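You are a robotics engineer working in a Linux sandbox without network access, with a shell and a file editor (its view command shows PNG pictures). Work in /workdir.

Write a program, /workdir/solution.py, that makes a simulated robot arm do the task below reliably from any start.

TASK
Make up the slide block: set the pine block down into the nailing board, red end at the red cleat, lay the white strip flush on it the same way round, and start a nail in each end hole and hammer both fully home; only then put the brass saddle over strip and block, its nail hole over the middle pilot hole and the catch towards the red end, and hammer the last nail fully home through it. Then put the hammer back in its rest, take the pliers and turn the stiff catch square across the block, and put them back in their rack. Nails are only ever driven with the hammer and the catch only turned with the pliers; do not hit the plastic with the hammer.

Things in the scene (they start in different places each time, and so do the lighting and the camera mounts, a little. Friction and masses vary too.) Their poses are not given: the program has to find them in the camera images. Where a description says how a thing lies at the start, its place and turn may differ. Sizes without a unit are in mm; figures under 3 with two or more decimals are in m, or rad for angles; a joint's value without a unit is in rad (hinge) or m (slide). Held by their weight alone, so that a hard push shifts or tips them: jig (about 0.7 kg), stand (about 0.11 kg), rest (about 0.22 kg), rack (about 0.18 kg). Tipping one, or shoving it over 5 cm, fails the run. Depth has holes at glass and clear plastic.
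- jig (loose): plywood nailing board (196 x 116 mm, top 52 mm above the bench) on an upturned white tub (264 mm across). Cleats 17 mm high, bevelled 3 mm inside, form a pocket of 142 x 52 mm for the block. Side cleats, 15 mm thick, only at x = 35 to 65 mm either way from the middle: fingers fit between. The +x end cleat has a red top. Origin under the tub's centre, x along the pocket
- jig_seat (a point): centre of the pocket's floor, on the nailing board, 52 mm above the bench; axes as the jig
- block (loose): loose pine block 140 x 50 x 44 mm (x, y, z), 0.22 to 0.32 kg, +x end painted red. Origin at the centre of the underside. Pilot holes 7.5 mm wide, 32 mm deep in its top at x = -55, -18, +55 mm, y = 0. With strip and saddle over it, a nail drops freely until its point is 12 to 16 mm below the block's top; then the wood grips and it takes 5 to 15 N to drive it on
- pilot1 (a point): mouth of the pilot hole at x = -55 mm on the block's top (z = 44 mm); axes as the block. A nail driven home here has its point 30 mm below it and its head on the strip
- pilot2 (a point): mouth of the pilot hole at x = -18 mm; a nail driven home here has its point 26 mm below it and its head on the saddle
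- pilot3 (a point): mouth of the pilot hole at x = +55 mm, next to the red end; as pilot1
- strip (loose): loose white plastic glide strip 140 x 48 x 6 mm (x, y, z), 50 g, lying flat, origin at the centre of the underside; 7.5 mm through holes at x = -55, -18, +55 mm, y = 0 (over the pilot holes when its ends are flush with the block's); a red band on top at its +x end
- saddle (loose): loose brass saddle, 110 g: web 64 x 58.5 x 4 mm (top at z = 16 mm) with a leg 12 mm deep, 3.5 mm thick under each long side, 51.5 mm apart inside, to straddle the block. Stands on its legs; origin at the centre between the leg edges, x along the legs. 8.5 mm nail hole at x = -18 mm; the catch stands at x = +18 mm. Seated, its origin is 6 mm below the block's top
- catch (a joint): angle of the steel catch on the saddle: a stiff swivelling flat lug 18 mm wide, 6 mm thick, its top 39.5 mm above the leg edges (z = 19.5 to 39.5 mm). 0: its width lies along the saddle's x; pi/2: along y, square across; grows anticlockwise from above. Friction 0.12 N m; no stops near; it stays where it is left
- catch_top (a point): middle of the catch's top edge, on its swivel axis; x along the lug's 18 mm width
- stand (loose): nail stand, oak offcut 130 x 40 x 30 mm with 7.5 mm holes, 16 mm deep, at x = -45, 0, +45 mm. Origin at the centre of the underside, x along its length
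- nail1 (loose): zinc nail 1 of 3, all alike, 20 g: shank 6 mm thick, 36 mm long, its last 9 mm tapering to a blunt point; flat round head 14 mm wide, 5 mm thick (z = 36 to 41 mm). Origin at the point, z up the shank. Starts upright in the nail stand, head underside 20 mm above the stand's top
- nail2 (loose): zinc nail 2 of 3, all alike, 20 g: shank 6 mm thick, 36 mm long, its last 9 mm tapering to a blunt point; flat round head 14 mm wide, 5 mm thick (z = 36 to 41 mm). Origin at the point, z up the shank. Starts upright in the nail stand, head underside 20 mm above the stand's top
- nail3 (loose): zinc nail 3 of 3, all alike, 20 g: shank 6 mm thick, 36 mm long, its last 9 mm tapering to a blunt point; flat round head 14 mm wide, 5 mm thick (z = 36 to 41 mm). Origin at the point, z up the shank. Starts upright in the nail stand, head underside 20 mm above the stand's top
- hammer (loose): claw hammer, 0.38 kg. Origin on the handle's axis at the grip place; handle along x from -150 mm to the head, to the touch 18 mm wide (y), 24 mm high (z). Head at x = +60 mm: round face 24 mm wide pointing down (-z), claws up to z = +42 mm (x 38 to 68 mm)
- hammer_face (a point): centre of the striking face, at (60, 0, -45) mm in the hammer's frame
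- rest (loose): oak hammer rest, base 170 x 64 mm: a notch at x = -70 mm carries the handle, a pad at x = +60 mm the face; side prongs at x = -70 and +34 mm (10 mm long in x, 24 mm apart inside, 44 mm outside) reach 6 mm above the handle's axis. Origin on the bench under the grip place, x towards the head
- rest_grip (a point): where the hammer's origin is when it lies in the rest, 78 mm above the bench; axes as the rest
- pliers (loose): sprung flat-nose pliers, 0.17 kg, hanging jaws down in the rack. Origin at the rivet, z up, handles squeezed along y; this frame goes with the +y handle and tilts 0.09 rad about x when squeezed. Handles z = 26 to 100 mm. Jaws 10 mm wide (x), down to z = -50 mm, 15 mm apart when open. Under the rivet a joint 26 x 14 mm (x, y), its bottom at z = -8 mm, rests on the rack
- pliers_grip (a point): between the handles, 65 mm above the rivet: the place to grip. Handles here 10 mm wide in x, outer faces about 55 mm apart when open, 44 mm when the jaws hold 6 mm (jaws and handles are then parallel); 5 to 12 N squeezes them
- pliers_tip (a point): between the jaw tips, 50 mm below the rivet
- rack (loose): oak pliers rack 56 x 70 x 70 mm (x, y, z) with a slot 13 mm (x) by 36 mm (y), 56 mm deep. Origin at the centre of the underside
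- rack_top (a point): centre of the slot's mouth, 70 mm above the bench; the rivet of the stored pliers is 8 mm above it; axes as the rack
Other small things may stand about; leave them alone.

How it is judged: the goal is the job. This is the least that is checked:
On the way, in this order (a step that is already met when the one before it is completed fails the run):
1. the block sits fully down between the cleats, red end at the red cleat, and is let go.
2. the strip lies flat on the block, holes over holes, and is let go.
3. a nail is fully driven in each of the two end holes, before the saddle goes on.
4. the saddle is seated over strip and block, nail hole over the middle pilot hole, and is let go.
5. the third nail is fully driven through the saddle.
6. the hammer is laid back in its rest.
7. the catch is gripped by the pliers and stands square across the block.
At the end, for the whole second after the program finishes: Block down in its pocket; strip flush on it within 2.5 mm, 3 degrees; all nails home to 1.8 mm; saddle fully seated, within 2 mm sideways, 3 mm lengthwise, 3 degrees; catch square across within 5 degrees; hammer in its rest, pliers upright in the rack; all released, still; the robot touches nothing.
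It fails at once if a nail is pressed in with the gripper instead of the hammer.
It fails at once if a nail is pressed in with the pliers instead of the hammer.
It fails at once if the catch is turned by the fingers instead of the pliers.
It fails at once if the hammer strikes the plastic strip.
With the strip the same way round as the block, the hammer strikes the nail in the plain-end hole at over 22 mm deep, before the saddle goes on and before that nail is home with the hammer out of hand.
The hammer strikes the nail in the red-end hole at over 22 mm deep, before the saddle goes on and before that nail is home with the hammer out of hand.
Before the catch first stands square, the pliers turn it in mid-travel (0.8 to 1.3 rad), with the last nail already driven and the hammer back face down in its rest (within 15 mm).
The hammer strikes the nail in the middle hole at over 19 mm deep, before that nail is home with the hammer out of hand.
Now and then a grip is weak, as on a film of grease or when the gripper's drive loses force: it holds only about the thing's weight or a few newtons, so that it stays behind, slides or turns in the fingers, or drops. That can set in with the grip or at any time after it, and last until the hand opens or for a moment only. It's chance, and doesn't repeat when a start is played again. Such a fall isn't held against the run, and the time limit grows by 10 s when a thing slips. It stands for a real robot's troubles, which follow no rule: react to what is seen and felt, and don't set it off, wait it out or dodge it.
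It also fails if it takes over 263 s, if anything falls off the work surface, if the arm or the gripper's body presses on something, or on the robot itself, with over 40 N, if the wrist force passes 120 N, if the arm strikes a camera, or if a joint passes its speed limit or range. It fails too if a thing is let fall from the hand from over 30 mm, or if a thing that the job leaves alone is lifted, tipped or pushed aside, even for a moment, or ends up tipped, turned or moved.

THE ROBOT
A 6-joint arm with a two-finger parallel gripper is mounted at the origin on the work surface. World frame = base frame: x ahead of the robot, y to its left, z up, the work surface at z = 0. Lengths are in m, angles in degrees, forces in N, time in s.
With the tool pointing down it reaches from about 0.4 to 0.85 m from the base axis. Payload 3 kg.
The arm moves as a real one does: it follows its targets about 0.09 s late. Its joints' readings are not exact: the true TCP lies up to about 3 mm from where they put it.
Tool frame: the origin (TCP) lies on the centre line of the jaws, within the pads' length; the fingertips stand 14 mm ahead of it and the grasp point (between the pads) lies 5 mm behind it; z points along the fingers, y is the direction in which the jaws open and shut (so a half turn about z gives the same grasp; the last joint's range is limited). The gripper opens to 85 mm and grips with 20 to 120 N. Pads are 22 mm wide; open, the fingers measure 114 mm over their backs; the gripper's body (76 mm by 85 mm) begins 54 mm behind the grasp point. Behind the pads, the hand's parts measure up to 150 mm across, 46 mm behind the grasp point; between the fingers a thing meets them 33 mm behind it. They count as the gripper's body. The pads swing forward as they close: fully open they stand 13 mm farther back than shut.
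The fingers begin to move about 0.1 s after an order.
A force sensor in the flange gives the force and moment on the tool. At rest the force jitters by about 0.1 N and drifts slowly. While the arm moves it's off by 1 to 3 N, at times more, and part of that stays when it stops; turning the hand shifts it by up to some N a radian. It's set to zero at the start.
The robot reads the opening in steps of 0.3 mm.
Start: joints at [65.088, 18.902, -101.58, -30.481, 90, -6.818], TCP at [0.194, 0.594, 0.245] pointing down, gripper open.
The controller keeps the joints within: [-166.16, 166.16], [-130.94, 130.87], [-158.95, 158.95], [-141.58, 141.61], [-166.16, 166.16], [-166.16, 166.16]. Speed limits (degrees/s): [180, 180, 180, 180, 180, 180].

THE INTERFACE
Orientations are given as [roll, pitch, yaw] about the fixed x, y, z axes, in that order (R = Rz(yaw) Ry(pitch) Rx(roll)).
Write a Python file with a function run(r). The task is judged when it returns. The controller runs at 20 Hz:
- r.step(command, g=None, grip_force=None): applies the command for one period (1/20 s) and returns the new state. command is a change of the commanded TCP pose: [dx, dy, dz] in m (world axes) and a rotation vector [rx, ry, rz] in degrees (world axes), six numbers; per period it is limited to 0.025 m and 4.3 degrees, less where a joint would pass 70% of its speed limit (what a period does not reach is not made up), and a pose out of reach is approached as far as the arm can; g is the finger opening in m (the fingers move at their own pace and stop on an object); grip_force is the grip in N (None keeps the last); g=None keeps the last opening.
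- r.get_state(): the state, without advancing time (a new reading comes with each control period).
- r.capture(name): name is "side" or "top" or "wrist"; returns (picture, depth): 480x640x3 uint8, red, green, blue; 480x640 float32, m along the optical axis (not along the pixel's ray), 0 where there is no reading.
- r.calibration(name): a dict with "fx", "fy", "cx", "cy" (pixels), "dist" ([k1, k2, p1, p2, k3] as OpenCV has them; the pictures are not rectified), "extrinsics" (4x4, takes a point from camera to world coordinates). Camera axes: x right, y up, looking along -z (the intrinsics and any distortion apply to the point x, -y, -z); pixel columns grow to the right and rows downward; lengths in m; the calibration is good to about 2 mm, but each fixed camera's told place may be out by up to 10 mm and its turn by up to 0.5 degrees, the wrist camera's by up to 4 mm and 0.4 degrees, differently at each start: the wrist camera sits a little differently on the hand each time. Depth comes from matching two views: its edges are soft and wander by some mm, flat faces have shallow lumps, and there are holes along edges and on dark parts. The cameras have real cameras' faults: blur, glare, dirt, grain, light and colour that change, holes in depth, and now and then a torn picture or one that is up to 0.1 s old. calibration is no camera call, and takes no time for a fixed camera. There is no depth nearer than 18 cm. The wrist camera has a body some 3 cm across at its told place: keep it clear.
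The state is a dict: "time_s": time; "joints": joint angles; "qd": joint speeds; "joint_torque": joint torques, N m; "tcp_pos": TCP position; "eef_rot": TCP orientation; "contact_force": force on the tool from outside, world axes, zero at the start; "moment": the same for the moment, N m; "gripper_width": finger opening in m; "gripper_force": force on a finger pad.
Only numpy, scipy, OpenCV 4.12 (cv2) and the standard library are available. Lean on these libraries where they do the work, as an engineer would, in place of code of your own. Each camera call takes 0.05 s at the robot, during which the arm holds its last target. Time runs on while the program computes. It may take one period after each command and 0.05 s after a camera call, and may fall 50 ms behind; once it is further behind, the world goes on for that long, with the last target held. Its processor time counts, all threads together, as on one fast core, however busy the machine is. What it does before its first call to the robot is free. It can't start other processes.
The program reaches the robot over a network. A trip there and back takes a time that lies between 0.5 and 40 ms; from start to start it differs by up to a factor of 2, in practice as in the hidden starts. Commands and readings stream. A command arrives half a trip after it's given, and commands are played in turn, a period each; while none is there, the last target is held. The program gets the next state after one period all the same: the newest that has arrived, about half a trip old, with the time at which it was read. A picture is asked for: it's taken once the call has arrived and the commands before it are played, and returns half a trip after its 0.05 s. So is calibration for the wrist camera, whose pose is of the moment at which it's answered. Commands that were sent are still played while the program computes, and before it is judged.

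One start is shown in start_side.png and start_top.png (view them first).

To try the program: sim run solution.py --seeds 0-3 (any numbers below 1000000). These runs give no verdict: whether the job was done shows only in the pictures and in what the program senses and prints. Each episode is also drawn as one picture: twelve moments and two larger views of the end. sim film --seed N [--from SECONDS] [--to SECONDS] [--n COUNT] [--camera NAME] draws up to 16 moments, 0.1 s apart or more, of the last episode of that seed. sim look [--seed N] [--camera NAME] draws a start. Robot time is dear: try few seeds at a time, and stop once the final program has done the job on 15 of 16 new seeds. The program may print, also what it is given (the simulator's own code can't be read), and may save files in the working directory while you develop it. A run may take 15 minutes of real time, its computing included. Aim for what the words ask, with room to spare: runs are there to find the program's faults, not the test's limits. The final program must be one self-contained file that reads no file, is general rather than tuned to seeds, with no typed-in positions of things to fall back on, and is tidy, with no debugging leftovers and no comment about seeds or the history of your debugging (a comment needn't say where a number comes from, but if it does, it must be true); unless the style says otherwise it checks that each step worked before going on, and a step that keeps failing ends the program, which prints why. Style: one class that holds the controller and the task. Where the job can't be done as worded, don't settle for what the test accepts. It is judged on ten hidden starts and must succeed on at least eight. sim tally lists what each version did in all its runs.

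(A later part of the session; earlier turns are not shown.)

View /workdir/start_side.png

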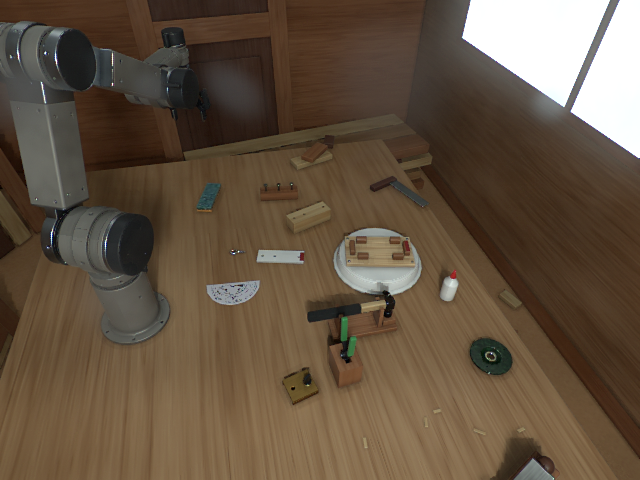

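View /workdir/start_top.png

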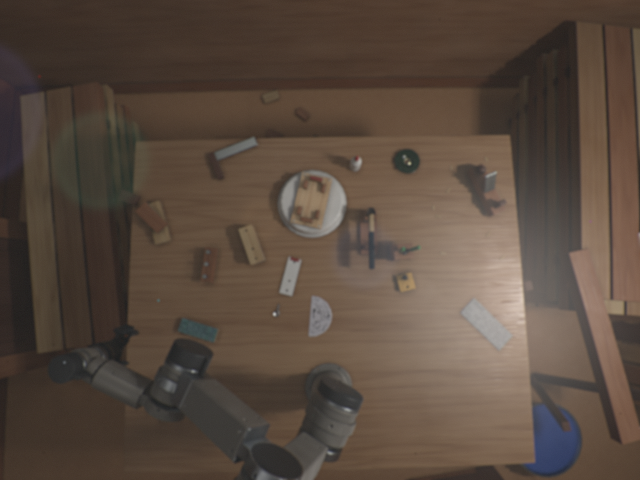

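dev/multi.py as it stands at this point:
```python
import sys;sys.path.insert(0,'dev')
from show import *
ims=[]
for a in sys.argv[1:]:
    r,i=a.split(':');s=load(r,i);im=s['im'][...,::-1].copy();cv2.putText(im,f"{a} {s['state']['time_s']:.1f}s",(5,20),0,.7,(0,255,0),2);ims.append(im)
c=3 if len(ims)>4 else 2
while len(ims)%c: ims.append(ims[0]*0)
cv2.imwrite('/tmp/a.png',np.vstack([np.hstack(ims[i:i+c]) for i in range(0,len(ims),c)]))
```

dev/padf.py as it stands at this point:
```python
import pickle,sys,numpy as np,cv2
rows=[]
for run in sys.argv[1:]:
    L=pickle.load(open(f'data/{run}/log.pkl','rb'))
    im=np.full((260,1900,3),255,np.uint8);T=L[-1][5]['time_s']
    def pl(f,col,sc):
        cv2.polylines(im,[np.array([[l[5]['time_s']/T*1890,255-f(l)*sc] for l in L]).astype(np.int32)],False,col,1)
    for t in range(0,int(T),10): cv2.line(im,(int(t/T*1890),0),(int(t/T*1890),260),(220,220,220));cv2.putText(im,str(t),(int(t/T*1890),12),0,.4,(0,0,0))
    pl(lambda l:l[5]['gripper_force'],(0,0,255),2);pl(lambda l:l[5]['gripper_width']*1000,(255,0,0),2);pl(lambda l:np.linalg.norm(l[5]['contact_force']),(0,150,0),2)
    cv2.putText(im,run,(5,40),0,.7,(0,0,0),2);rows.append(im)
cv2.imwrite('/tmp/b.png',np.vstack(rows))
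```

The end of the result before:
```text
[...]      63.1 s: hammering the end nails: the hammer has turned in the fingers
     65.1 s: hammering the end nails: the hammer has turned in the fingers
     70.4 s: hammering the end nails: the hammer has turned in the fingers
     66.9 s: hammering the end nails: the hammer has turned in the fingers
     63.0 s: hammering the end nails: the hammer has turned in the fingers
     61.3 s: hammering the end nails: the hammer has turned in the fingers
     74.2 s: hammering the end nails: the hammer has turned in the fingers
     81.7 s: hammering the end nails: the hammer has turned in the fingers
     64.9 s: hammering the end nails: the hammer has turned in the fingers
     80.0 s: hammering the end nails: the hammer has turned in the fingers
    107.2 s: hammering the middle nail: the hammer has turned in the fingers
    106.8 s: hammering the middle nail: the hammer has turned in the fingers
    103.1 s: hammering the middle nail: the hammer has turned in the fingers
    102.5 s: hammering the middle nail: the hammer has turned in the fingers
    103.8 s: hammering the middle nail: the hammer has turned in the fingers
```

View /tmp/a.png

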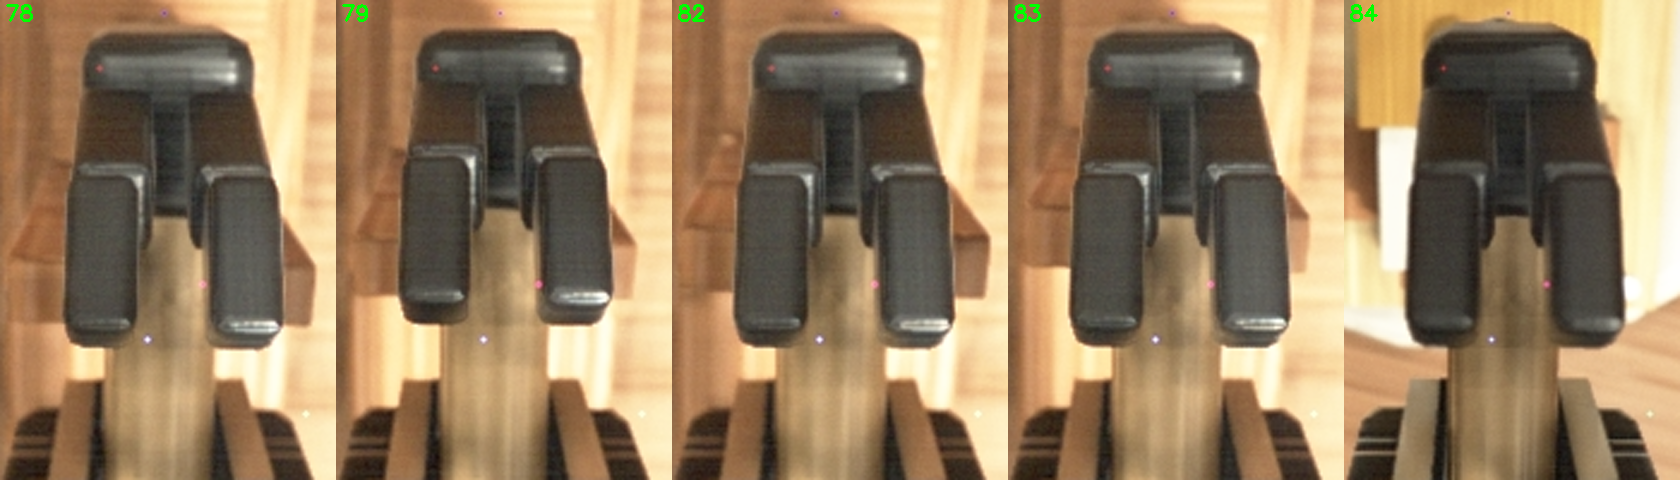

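```bash
cd /workdir && sim run solution.py --seeds 134-137 > data/final4.txt; grep -v ": done$" data/final4.txt
```

```text
seed 134: ran (151.57 s, 0.56 s of it while the program computed)
  peaks (forces smoothed over 0.04 s; joint_speed as a share of its limit): {'wrist_N': 34.43, 'joint_speed': 0.43}
  printed:
     26.8 s: the block lies flat, 0.4 mm from its place
     35.8 s: the strip lies flat, 0.4 mm from its place
     46.6 s: nail 1 stands 8.8 mm proud
     57.3 s: nail 2 stands 9.9 mm proud
     67.2 s: nail 1 stands 0.1 mm proud
     72.4 s: nail 2 stands 0.3 mm proud
     89.9 s: the saddle lies flat, 0.9 mm from its place
    101.8 s: nail 3 stands 5.1 mm proud
    107.4 s: hammering the middle nail: the hammer has turned in the fingers
    123.0 s: nail 3 stands 0.3 mm proud
    130.1 s: the catch stands at 24.2 degrees
    142.5 s: the catch stands at 91.2 degrees
    150.2 s: the slide block is made up
seed 135: ran (164.17 s, 1.69 s of it while the program computed)
  peaks (forces smoothed over 0.04 s; joint_speed as a share of its limit): {'wrist_N': 30.18, 'joint_speed': 0.55}
  printed:
     26.5 s: the block lies flat, 0.5 mm from its place
     34.3 s: laying the strip: the strip does not sit right
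     37.2 s: found the strip, tilted 0 degrees
     44.0 s: the strip lies flat, 1.1 mm from its place
     55.5 s: nail 1 stands 9.6 mm proud
     66.7 s: nail 2 stands 8.4 mm proud
     77.0 s: nail 1 stands 0.1 mm proud
     81.9 s: nail 2 stands 0.0 mm proud
    106.1 s: found the saddle, tilted 0 degrees
    115.6 s: the saddle lies flat, 0.9 mm from its place
    127.3 s: nail 3 stands 4.5 mm proud
    136.5 s: nail 3 stands 0.0 mm proud
    143.7 s: the catch stands at 30.4 degrees
    155.2 s: the catch stands at 90.9 degrees
    162.8 s: the slide block is made up
seed 136: ran (154.39 s, 0.88 s of it while the program computed)
  peaks (forces smoothed over 0.04 s; joint_speed as a share of its limit): {'wrist_N': 36.87, 'joint_speed': 0.44}
  printed:
     25.6 s: the block lies flat, 0.4 mm from its place
     29.3 s: laying the strip: the fingers have lost the strip
     32.7 s: found the strip, tilted 0 degrees
     42.6 s: the strip lies flat, 0.3 mm from its place
     53.5 s: nail 1 stands 8.6 mm proud
     63.3 s: nail 2 stands 9.2 mm proud
     69.0 s: hammering the end nails: the hammer has turned in the fingers
     85.5 s: nail 1 stands 0.0 mm proud
     90.4 s: nail 2 stands 0.0 mm proud
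    107.3 s: the saddle lies flat, 0.7 mm from its place
    117.1 s: nail 3 stands 3.8 mm proud
    125.4 s: nail 3 stands 0.3 mm proud
    132.8 s: the catch stands at 18.5 degrees
    145.6 s: the catch stands at 92.2 degrees
    153.0 s: the slide block is made up
seed 137: ran (152.4 s, 1.19 s of it while the program computed)
  peaks (forces smoothed over 0.04 s; joint_speed as a share of its limit): {'wrist_N': 35.92, 'joint_speed': 0.53}
  printed:
     26.4 s: the block lies flat, 0.8 mm from its place
     34.9 s: the strip lies flat, 0.7 mm from its place
     45.9 s: nail 1 stands 8.7 mm proud
     56.6 s: nail 2 stands 9.8 mm proud
     66.6 s: nail 1 stands 0.2 mm proud
     71.7 s: nail 2 stands 0.3 mm proud
     94.5 s: found the saddle, tilted 0 degrees
    103.2 s: the saddle lies flat, 0.3 mm from its place
    114.5 s: nail 3 stands 5.4 mm proud
    123.4 s: nail 3 stands 0.3 mm proud
    130.7 s: the catch stands at 19.0 degrees
    143.8 s: the catch stands at 92.1 degrees
    151.0 s: the slide block is made up
seed 134 drawn, picture: /workdir/pics/film_66_134.png
seed 135 drawn, picture: /workdir/pics/film_66_135.png
seed 136 drawn, picture: /workdir/pics/film_66_136.png
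seed 137 drawn, picture: /workdir/pics/film_66_137.png
4 run
```

```bash
cd /workdir && sim run solution.py --seeds 138-141 > data/final5.txt; grep -v ": done$" data/final5.txt
```

```text
seed 138: ran (145.77 s, 0.32 s of it while the program computed)
  peaks (forces smoothed over 0.04 s; joint_speed as a share of its limit): {'wrist_N': 29.17, 'joint_speed': 0.48}
  printed:
     27.4 s: the block lies flat, 1.1 mm from its place
     35.8 s: the strip lies flat, 0.9 mm from its place
     47.4 s: nail 1 stands 8.9 mm proud
     58.4 s: nail 2 stands 8.3 mm proud
     68.8 s: nail 1 stands 0.0 mm proud
     73.8 s: nail 2 stands 0.0 mm proud
     92.2 s: the saddle lies flat, 0.9 mm from its place
    103.9 s: nail 3 stands 3.7 mm proud
    108.6 s: hammering the middle nail: the fingers have lost the hammer
    117.1 s: nail 3 stands 0.2 mm proud
    125.1 s: the catch stands at 37.0 degrees
    136.7 s: the catch stands at 91.6 degrees
    144.4 s: the slide block is made up
seed 139: ran (150.13 s, 1.12 s of it while the program computed)
  peaks (forces smoothed over 0.04 s; joint_speed as a share of its limit): {'wrist_N': 36.08, 'joint_speed': 0.44}
  printed:
     26.1 s: the block lies flat, 1.1 mm from its place
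     34.7 s: the strip lies flat, 1.0 mm from its place
     46.6 s: nail 1 stands 8.4 mm proud
     57.9 s: nail 2 stands 9.2 mm proud
     68.1 s: nail 1 stands 0.0 mm proud
     73.1 s: nail 2 stands 0.0 mm proud
     94.7 s: found the saddle, tilted 0 degrees
    103.1 s: the saddle lies flat, 1.3 mm from its place
    114.0 s: nail 3 stands 3.6 mm proud
    122.7 s: nail 3 stands 0.3 mm proud
    130.2 s: the catch stands at 42.3 degrees
    141.9 s: the catch stands at 88.7 degrees
    148.7 s: the slide block is made up
seed 140: ran (160.38 s, 1.13 s of it while the program computed)
  peaks (forces smoothed over 0.04 s; joint_speed as a share of its limit): {'wrist_N': 29.37, 'joint_speed': 0.44}
  printed:
     27.8 s: the block lies flat, 0.5 mm from its place
     32.1 s: laying the strip: the fingers have lost the strip
     35.5 s: found the strip, tilted 0 degrees
     42.4 s: laying the strip: the fingers have lost the strip
     45.8 s: found the strip, tilted 0 degrees
     57.0 s: the strip lies flat, 0.5 mm from its place
     69.1 s: nail 1 stands 8.8 mm proud
     80.8 s: nail 2 stands 9.6 mm proud
     90.7 s: nail 1 stands 0.1 mm proud
     95.6 s: nail 2 stands 0.0 mm proud
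    112.7 s: the saddle lies flat, 0.4 mm from its place
    124.2 s: nail 3 stands 4.6 mm proud
    133.0 s: nail 3 stands 0.2 mm proud
    140.1 s: the catch stands at 16.6 degrees
    152.1 s: the catch stands at 92.3 degrees
    159.0 s: the slide block is made up
seed 141: ran (139.24 s, 0.26 s of it while the program computed)
  peaks (forces smoothed over 0.04 s; joint_speed as a share of its limit): {'wrist_N': 28.7, 'joint_speed': 0.48}
  printed:
     27.2 s: the block lies flat, 0.8 mm from its place
     35.2 s: the strip lies flat, 0.7 mm from its place
     46.2 s: nail 1 stands 8.9 mm proud
     56.4 s: nail 2 stands 8.4 mm proud
     67.6 s: nail 1 stands 0.0 mm proud
     72.7 s: nail 2 stands 0.0 mm proud
     89.9 s: the saddle lies flat, 0.5 mm from its place
    100.5 s: nail 3 stands 3.7 mm proud
    109.9 s: nail 3 stands 0.2 mm proud
    118.5 s: the catch stands at 17.4 degrees
    130.7 s: the catch stands at 91.6 degrees
    137.8 s: the slide block is made up
seed 138 drawn, picture: /workdir/pics/film_70_138.png
seed 139 drawn, picture: /workdir/pics/film_70_139.png
seed 140 drawn, picture: /workdir/pics/film_70_140.png
seed 141 drawn, picture: /workdir/pics/film_70_141.png
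4 run
```

```bash
cd /workdir && sim run solution.py --seeds 142-145 > data/final6.txt; grep -v ": done$" data/final6.txt; sim tally | tail -1; md5sum solution.py; sim film --seed 140 --from 30.8 --to 42.8 --n 16 --camera wrist
```

```text
seed 142: ran (141.57 s, 0.31 s of it while the program computed)
  peaks (forces smoothed over 0.04 s; joint_speed as a share of its limit): {'wrist_N': 31.29, 'joint_speed': 0.55}
  printed:
     27.1 s: the block lies flat, 1.0 mm from its place
     35.6 s: the strip lies flat, 0.4 mm from its place
     47.6 s: nail 1 stands 8.7 mm proud
     58.9 s: nail 2 stands 9.0 mm proud
     69.1 s: nail 1 stands 0.0 mm proud
     74.1 s: nail 2 stands 0.0 mm proud
     91.7 s: the saddle lies flat, 0.9 mm from its place
    103.1 s: nail 3 stands 3.7 mm proud
    111.9 s: nail 3 stands 0.1 mm proud
    119.8 s: the catch stands at 13.9 degrees
    132.9 s: the catch stands at 89.7 degrees
    140.2 s: the slide block is made up
seed 143: ran (135.47 s, 0.29 s of it while the program computed)
  peaks (forces smoothed over 0.04 s; joint_speed as a share of its limit): {'wrist_N': 32.07, 'joint_speed': 0.43}
  printed:
     26.4 s: the block lies flat, 0.5 mm from its place
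     34.8 s: the strip lies flat, 0.7 mm from its place
     44.2 s: nail 1 stands 8.6 mm proud
     53.7 s: nail 2 stands 8.7 mm proud
     64.5 s: nail 1 stands 0.0 mm proud
     69.5 s: nail 2 stands 0.0 mm proud
     87.8 s: the saddle lies flat, 0.3 mm from its place
     97.5 s: nail 3 stands 4.8 mm proud
    107.0 s: nail 3 stands 0.3 mm proud
    114.5 s: the catch stands at 25.2 degrees
    126.8 s: the catch stands at 90.2 degrees
    134.1 s: the slide block is made up
seed 144: ran (137.81 s, 0.43 s of it while the program computed)
  peaks (forces smoothed over 0.04 s; joint_speed as a share of its limit): {'wrist_N': 37.92, 'joint_speed': 0.46}
  printed:
     26.6 s: the block lies flat, 0.4 mm from its place
     34.7 s: the strip lies flat, 0.9 mm from its place
     45.2 s: nail 1 stands 8.8 mm proud
     55.3 s: nail 2 stands 7.9 mm proud
     65.7 s: nail 1 stands 0.1 mm proud
     70.0 s: nail 2 stands 0.2 mm proud
     89.8 s: the saddle lies flat, 0.1 mm from its place
    100.3 s: nail 3 stands 3.8 mm proud
    108.8 s: nail 3 stands 0.1 mm proud
    116.5 s: the catch stands at 14.5 degrees
    129.2 s: the catch stands at 88.4 degrees
    136.4 s: the slide block is made up
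seed 145: ran (163.89 s, 0.58 s of it while the program computed)
  peaks (forces smoothed over 0.04 s; joint_speed as a share of its limit): {'wrist_N': 40.59, 'joint_speed': 0.5}
  printed:
     26.3 s: the block lies flat, 0.5 mm from its place
     34.5 s: the strip lies flat, 0.7 mm from its place
     45.7 s: nail 1 stands 9.9 mm proud
     56.8 s: nail 2 stands 9.9 mm proud
     66.7 s: nail 1 stands 0.1 mm proud
     71.8 s: nail 2 stands 0.2 mm proud
     91.1 s: the saddle lies flat, 0.8 mm from its place
    102.2 s: nail 3 stands 5.0 mm proud
    107.9 s: hammering the middle nail: the hammer has turned in the fingers
    122.9 s: nail 3 stands 0.4 mm proud
    130.2 s: the catch stands at 18.7 degrees
    143.1 s: the catch stands at 92.9 degrees
    149.1 s: the catch stands at 86.4 degrees
    155.7 s: the catch stands at 91.7 degrees
    162.5 s: the slide block is made up
seed 142 drawn, picture: /workdir/pics/film_74_142.png
seed 143 drawn, picture: /workdir/pics/film_74_143.png
seed 144 drawn, picture: /workdir/pics/film_74_144.png
seed 145 drawn, picture: /workdir/pics/film_74_145.png
4 run
version 19, solution.py as it stands: 16 runs, on seeds 130-145; peak wrist force 41 N, highest fall 4 mm, largest shift of a thing to be left alone 0 mm
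2882c4949fb3f2708947379c0db31a39  solution.py
picture: /workdir/pics/part_9_140.png
```

```bash
cd /workdir && python3 - <<'EOF'
import glob,cv2,numpy as np,re,subprocess
txt=''.join(open(f'data/final{i}.txt').read() for i in (3,4,5,6))
A=[];B=[]
for s in range(130,146):
    im=cv2.imread(sorted(glob.glob(f'pics/film_*_{s}.png'))[-1])
    w=cv2.resize(im[675:,:600],(400,300),interpolation=cv2.INTER_AREA);cv2.putText(w,str(s),(340,25),0,.8,(0,255,0),2);A.append(w)
    part=txt.split(f'seed {s}: ran')[1].split('made up')[0]
    t=float(re.findall(r'([\d.]+) s: the catch stands',part)[-1])
    o=subprocess.run(f'sim film --seed {s} --from {t-0.1:.1f} --to {t:.1f} --n 1 --camera wrist',shell=True,capture_output=True,text=True).stdout
    p=cv2.imread(o.split()[-1]);B.append((s,p))
print(B[0][1].shape)
cv2.imwrite('/tmp/a.png',np.vstack([np.hstack(A[i:i+4]) for i in range(0,16,4)]))
import pickle;pickle.dump(B,open('/tmp/B.pkl','wb'))
C=[]
for s,p in B:
    h,w=p.shape[:2]
    if w>2*h: p=p[:,:h*4//3]
    h,w=p.shape[:2];c=cv2.resize(p[int(.05*h):int(.72*h),int(.22*w):int(.82*w)],(400,335),interpolation=cv2.INTER_CUBIC);cv2.putText(c,str(s),(340,25),0,.8,(0,255,0),2);C.append(c)
cv2.imwrite('/tmp/b.png',np.vstack([np.hstack(C[i:i+4]) for i in range(0,16,4)]))
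EOF
```

View /tmp/a.png

View /tmp/b.png

View /workdir/pics/part_9_140.png

```text
(450, 1200, 3)
```

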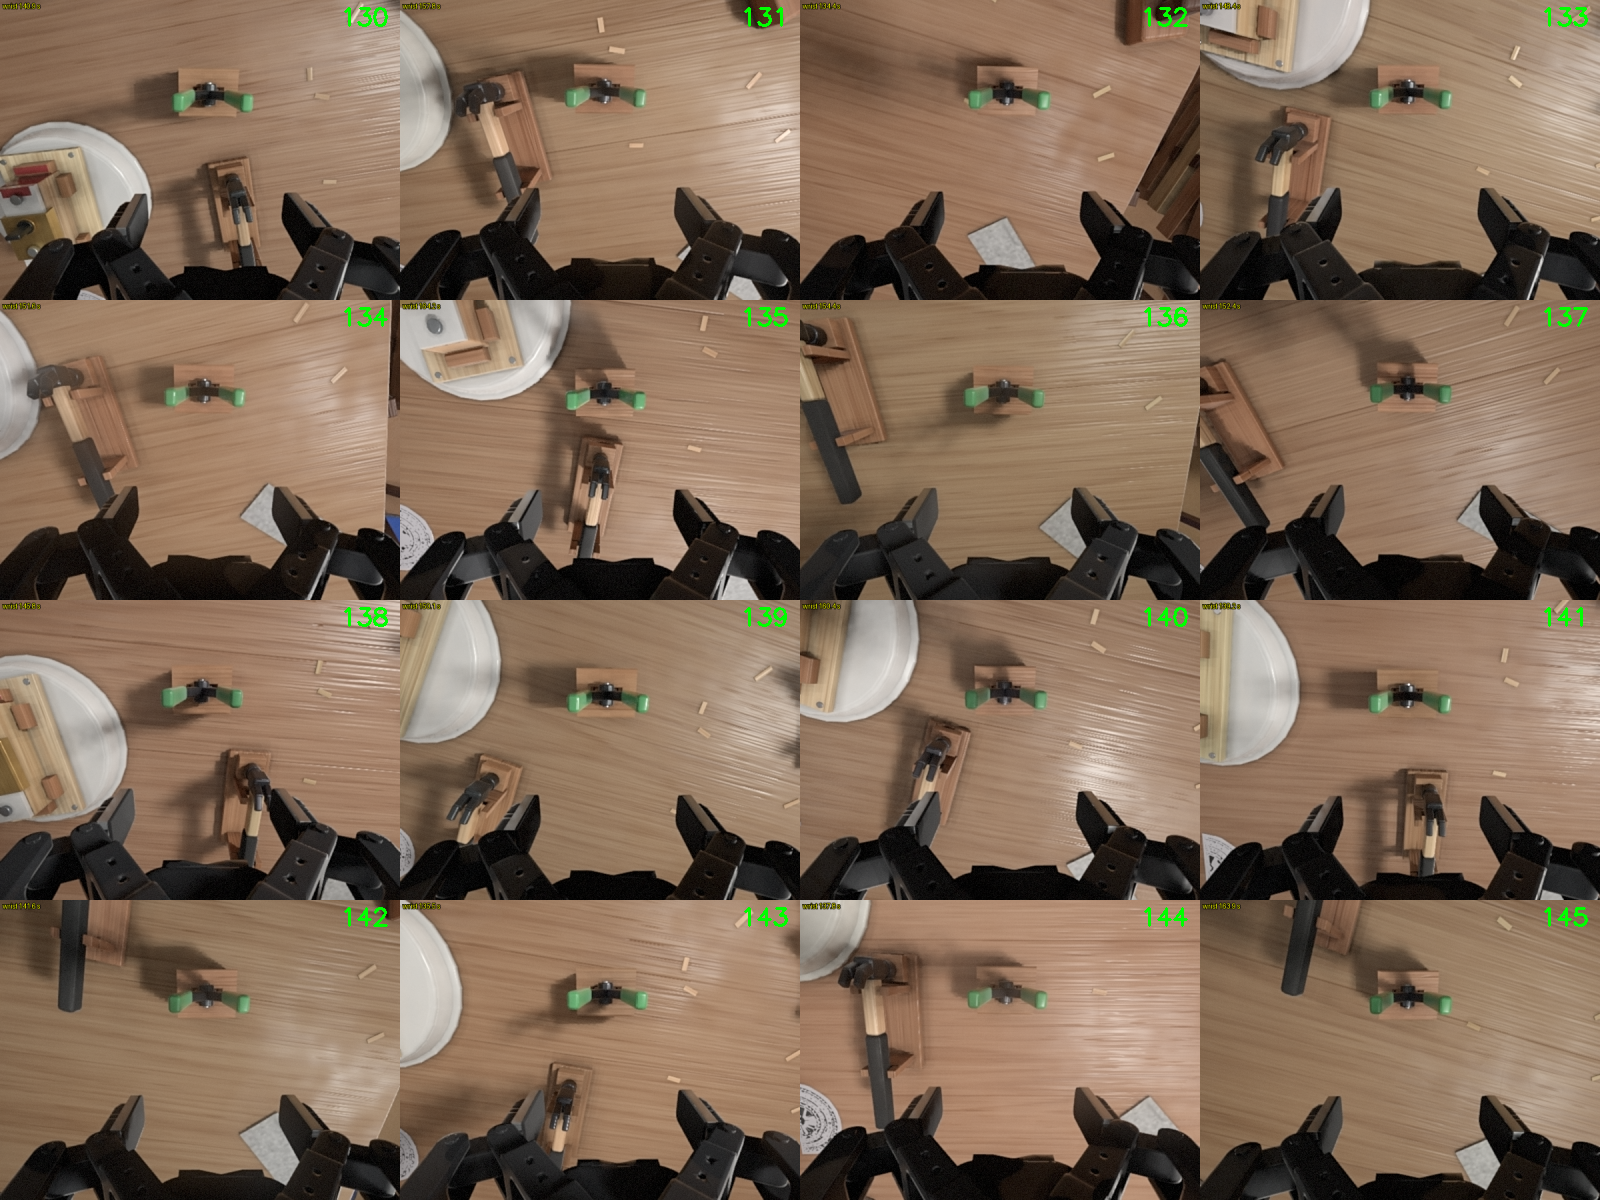

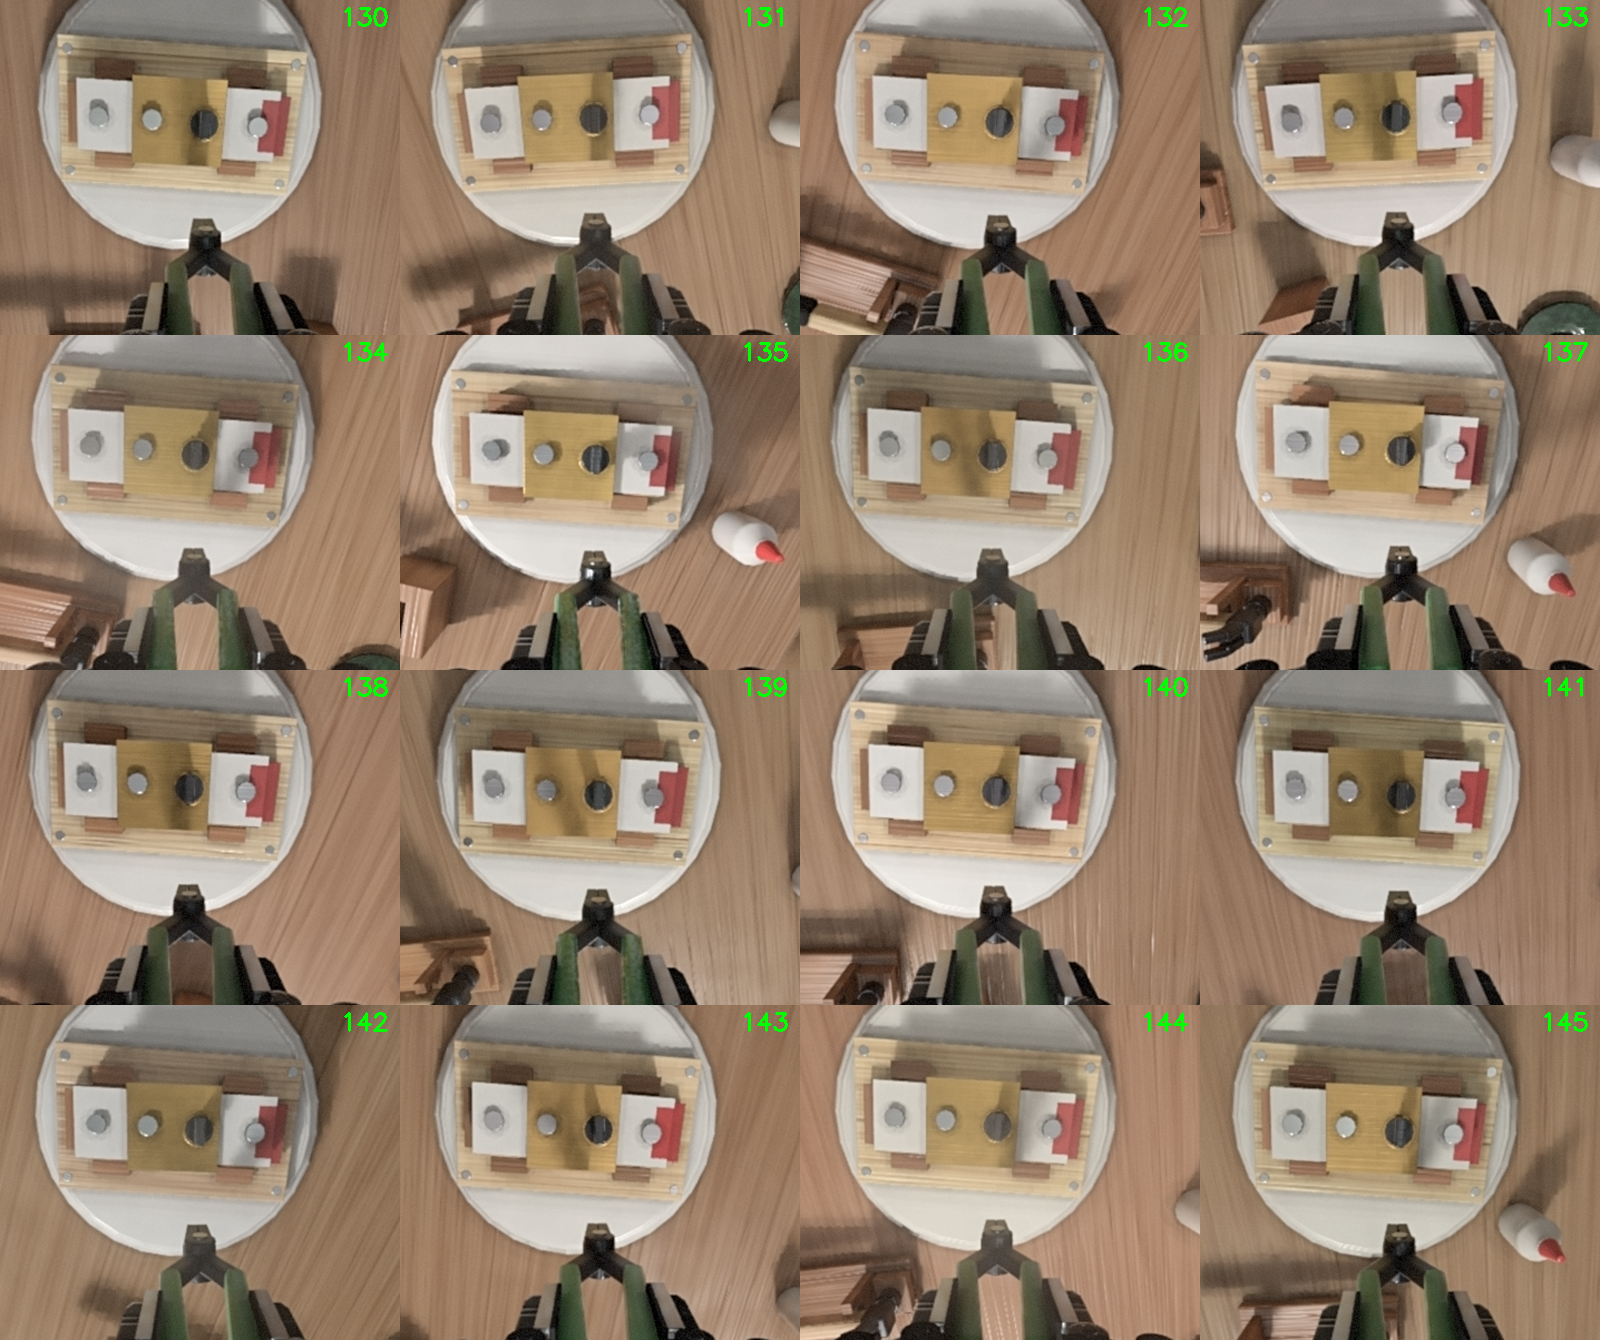

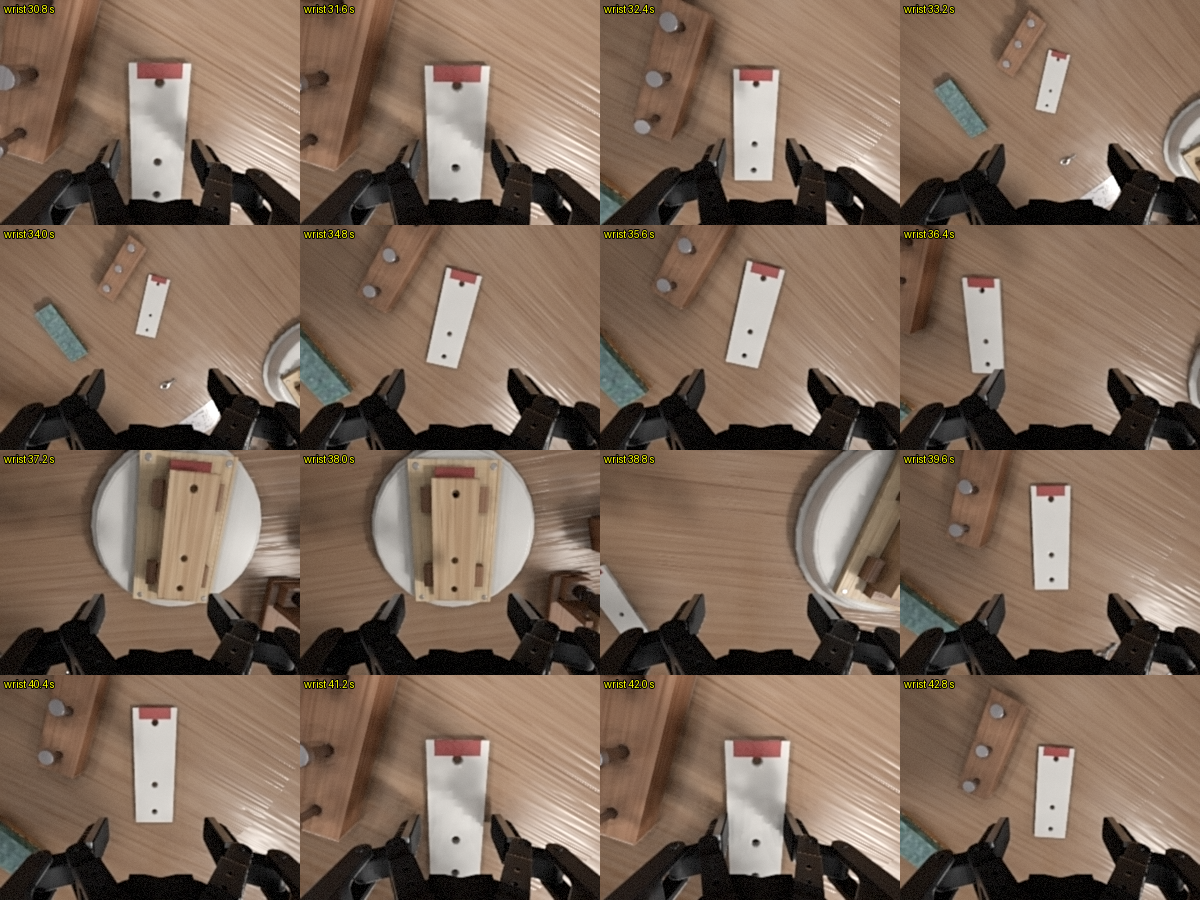

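```bash
cd /workdir && md5sum solution.py; wc -l solution.py; grep -n -i "seed\|debug\|open(\|pickle\|todo" solution.py; grep -n "^import\|^from\|^class\|print(" solution.py; awk 'length>120' solution.py | wc -l; python3 - <<'EOF'
import ast,re
s=open('/workdir/solution.py').read()
for n in ast.walk(ast.parse(s)):
    if isinstance(n,ast.FunctionDef) and len(re.findall(r'\b'+n.name+r'\b',s))<2: print('unused',n.name)
EOF
sim tally | tail -7
```

```text
2882c4949fb3f2708947379c0db31a39  solution.py
1613 solution.py
10:from collections import deque
11:from itertools import product
12:from types import SimpleNamespace as Record
14:import cv2
15:import numpy as np
16:from numpy.linalg import inv, norm
17:from scipy.optimize import least_squares
18:from scipy.spatial.transform import Rotation
286:class Mishap(Exception):
290:class SlideBlockMaker:
311:        print(f'{self.time:5.1f} s: {text}')
0
unused __init__
version 13, dev/rec.py: 3 runs, on seeds 37-39; peak wrist force 33 N, highest fall 77 mm, largest shift of a thing to be left alone 0 mm
version 14, solution.py: 8 runs, on seeds 100-107; peak wrist force 35 N, highest fall 4 mm, largest shift of a thing to be left alone 0 mm
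version 15, dev/rec.py: 1 runs, on seeds 106; peak wrist force 1 N, highest fall 0 mm, largest shift of a thing to be left alone 0 mm
version 16, dev/rec.py: 3 runs, on seeds 25,33,106; peak wrist force 28 N, highest fall 0 mm, largest shift of a thing to be left alone 0 mm
version 17, solution.py: 8 runs, on seeds 110-117; peak wrist force 37 N, highest fall 4 mm, largest shift of a thing to be left alone 0 mm
version 18, dev/rec.py: 1 runs, on seeds 116; peak wrist force 32 N, highest fall 4 mm, largest shift of a thing to be left alone 0 mm
version 19, solution.py as it stands: 16 runs, on seeds 130-145; peak wrist force 41 N, highest fall 4 mm, largest shift of a thing to be left alone 0 mm
```

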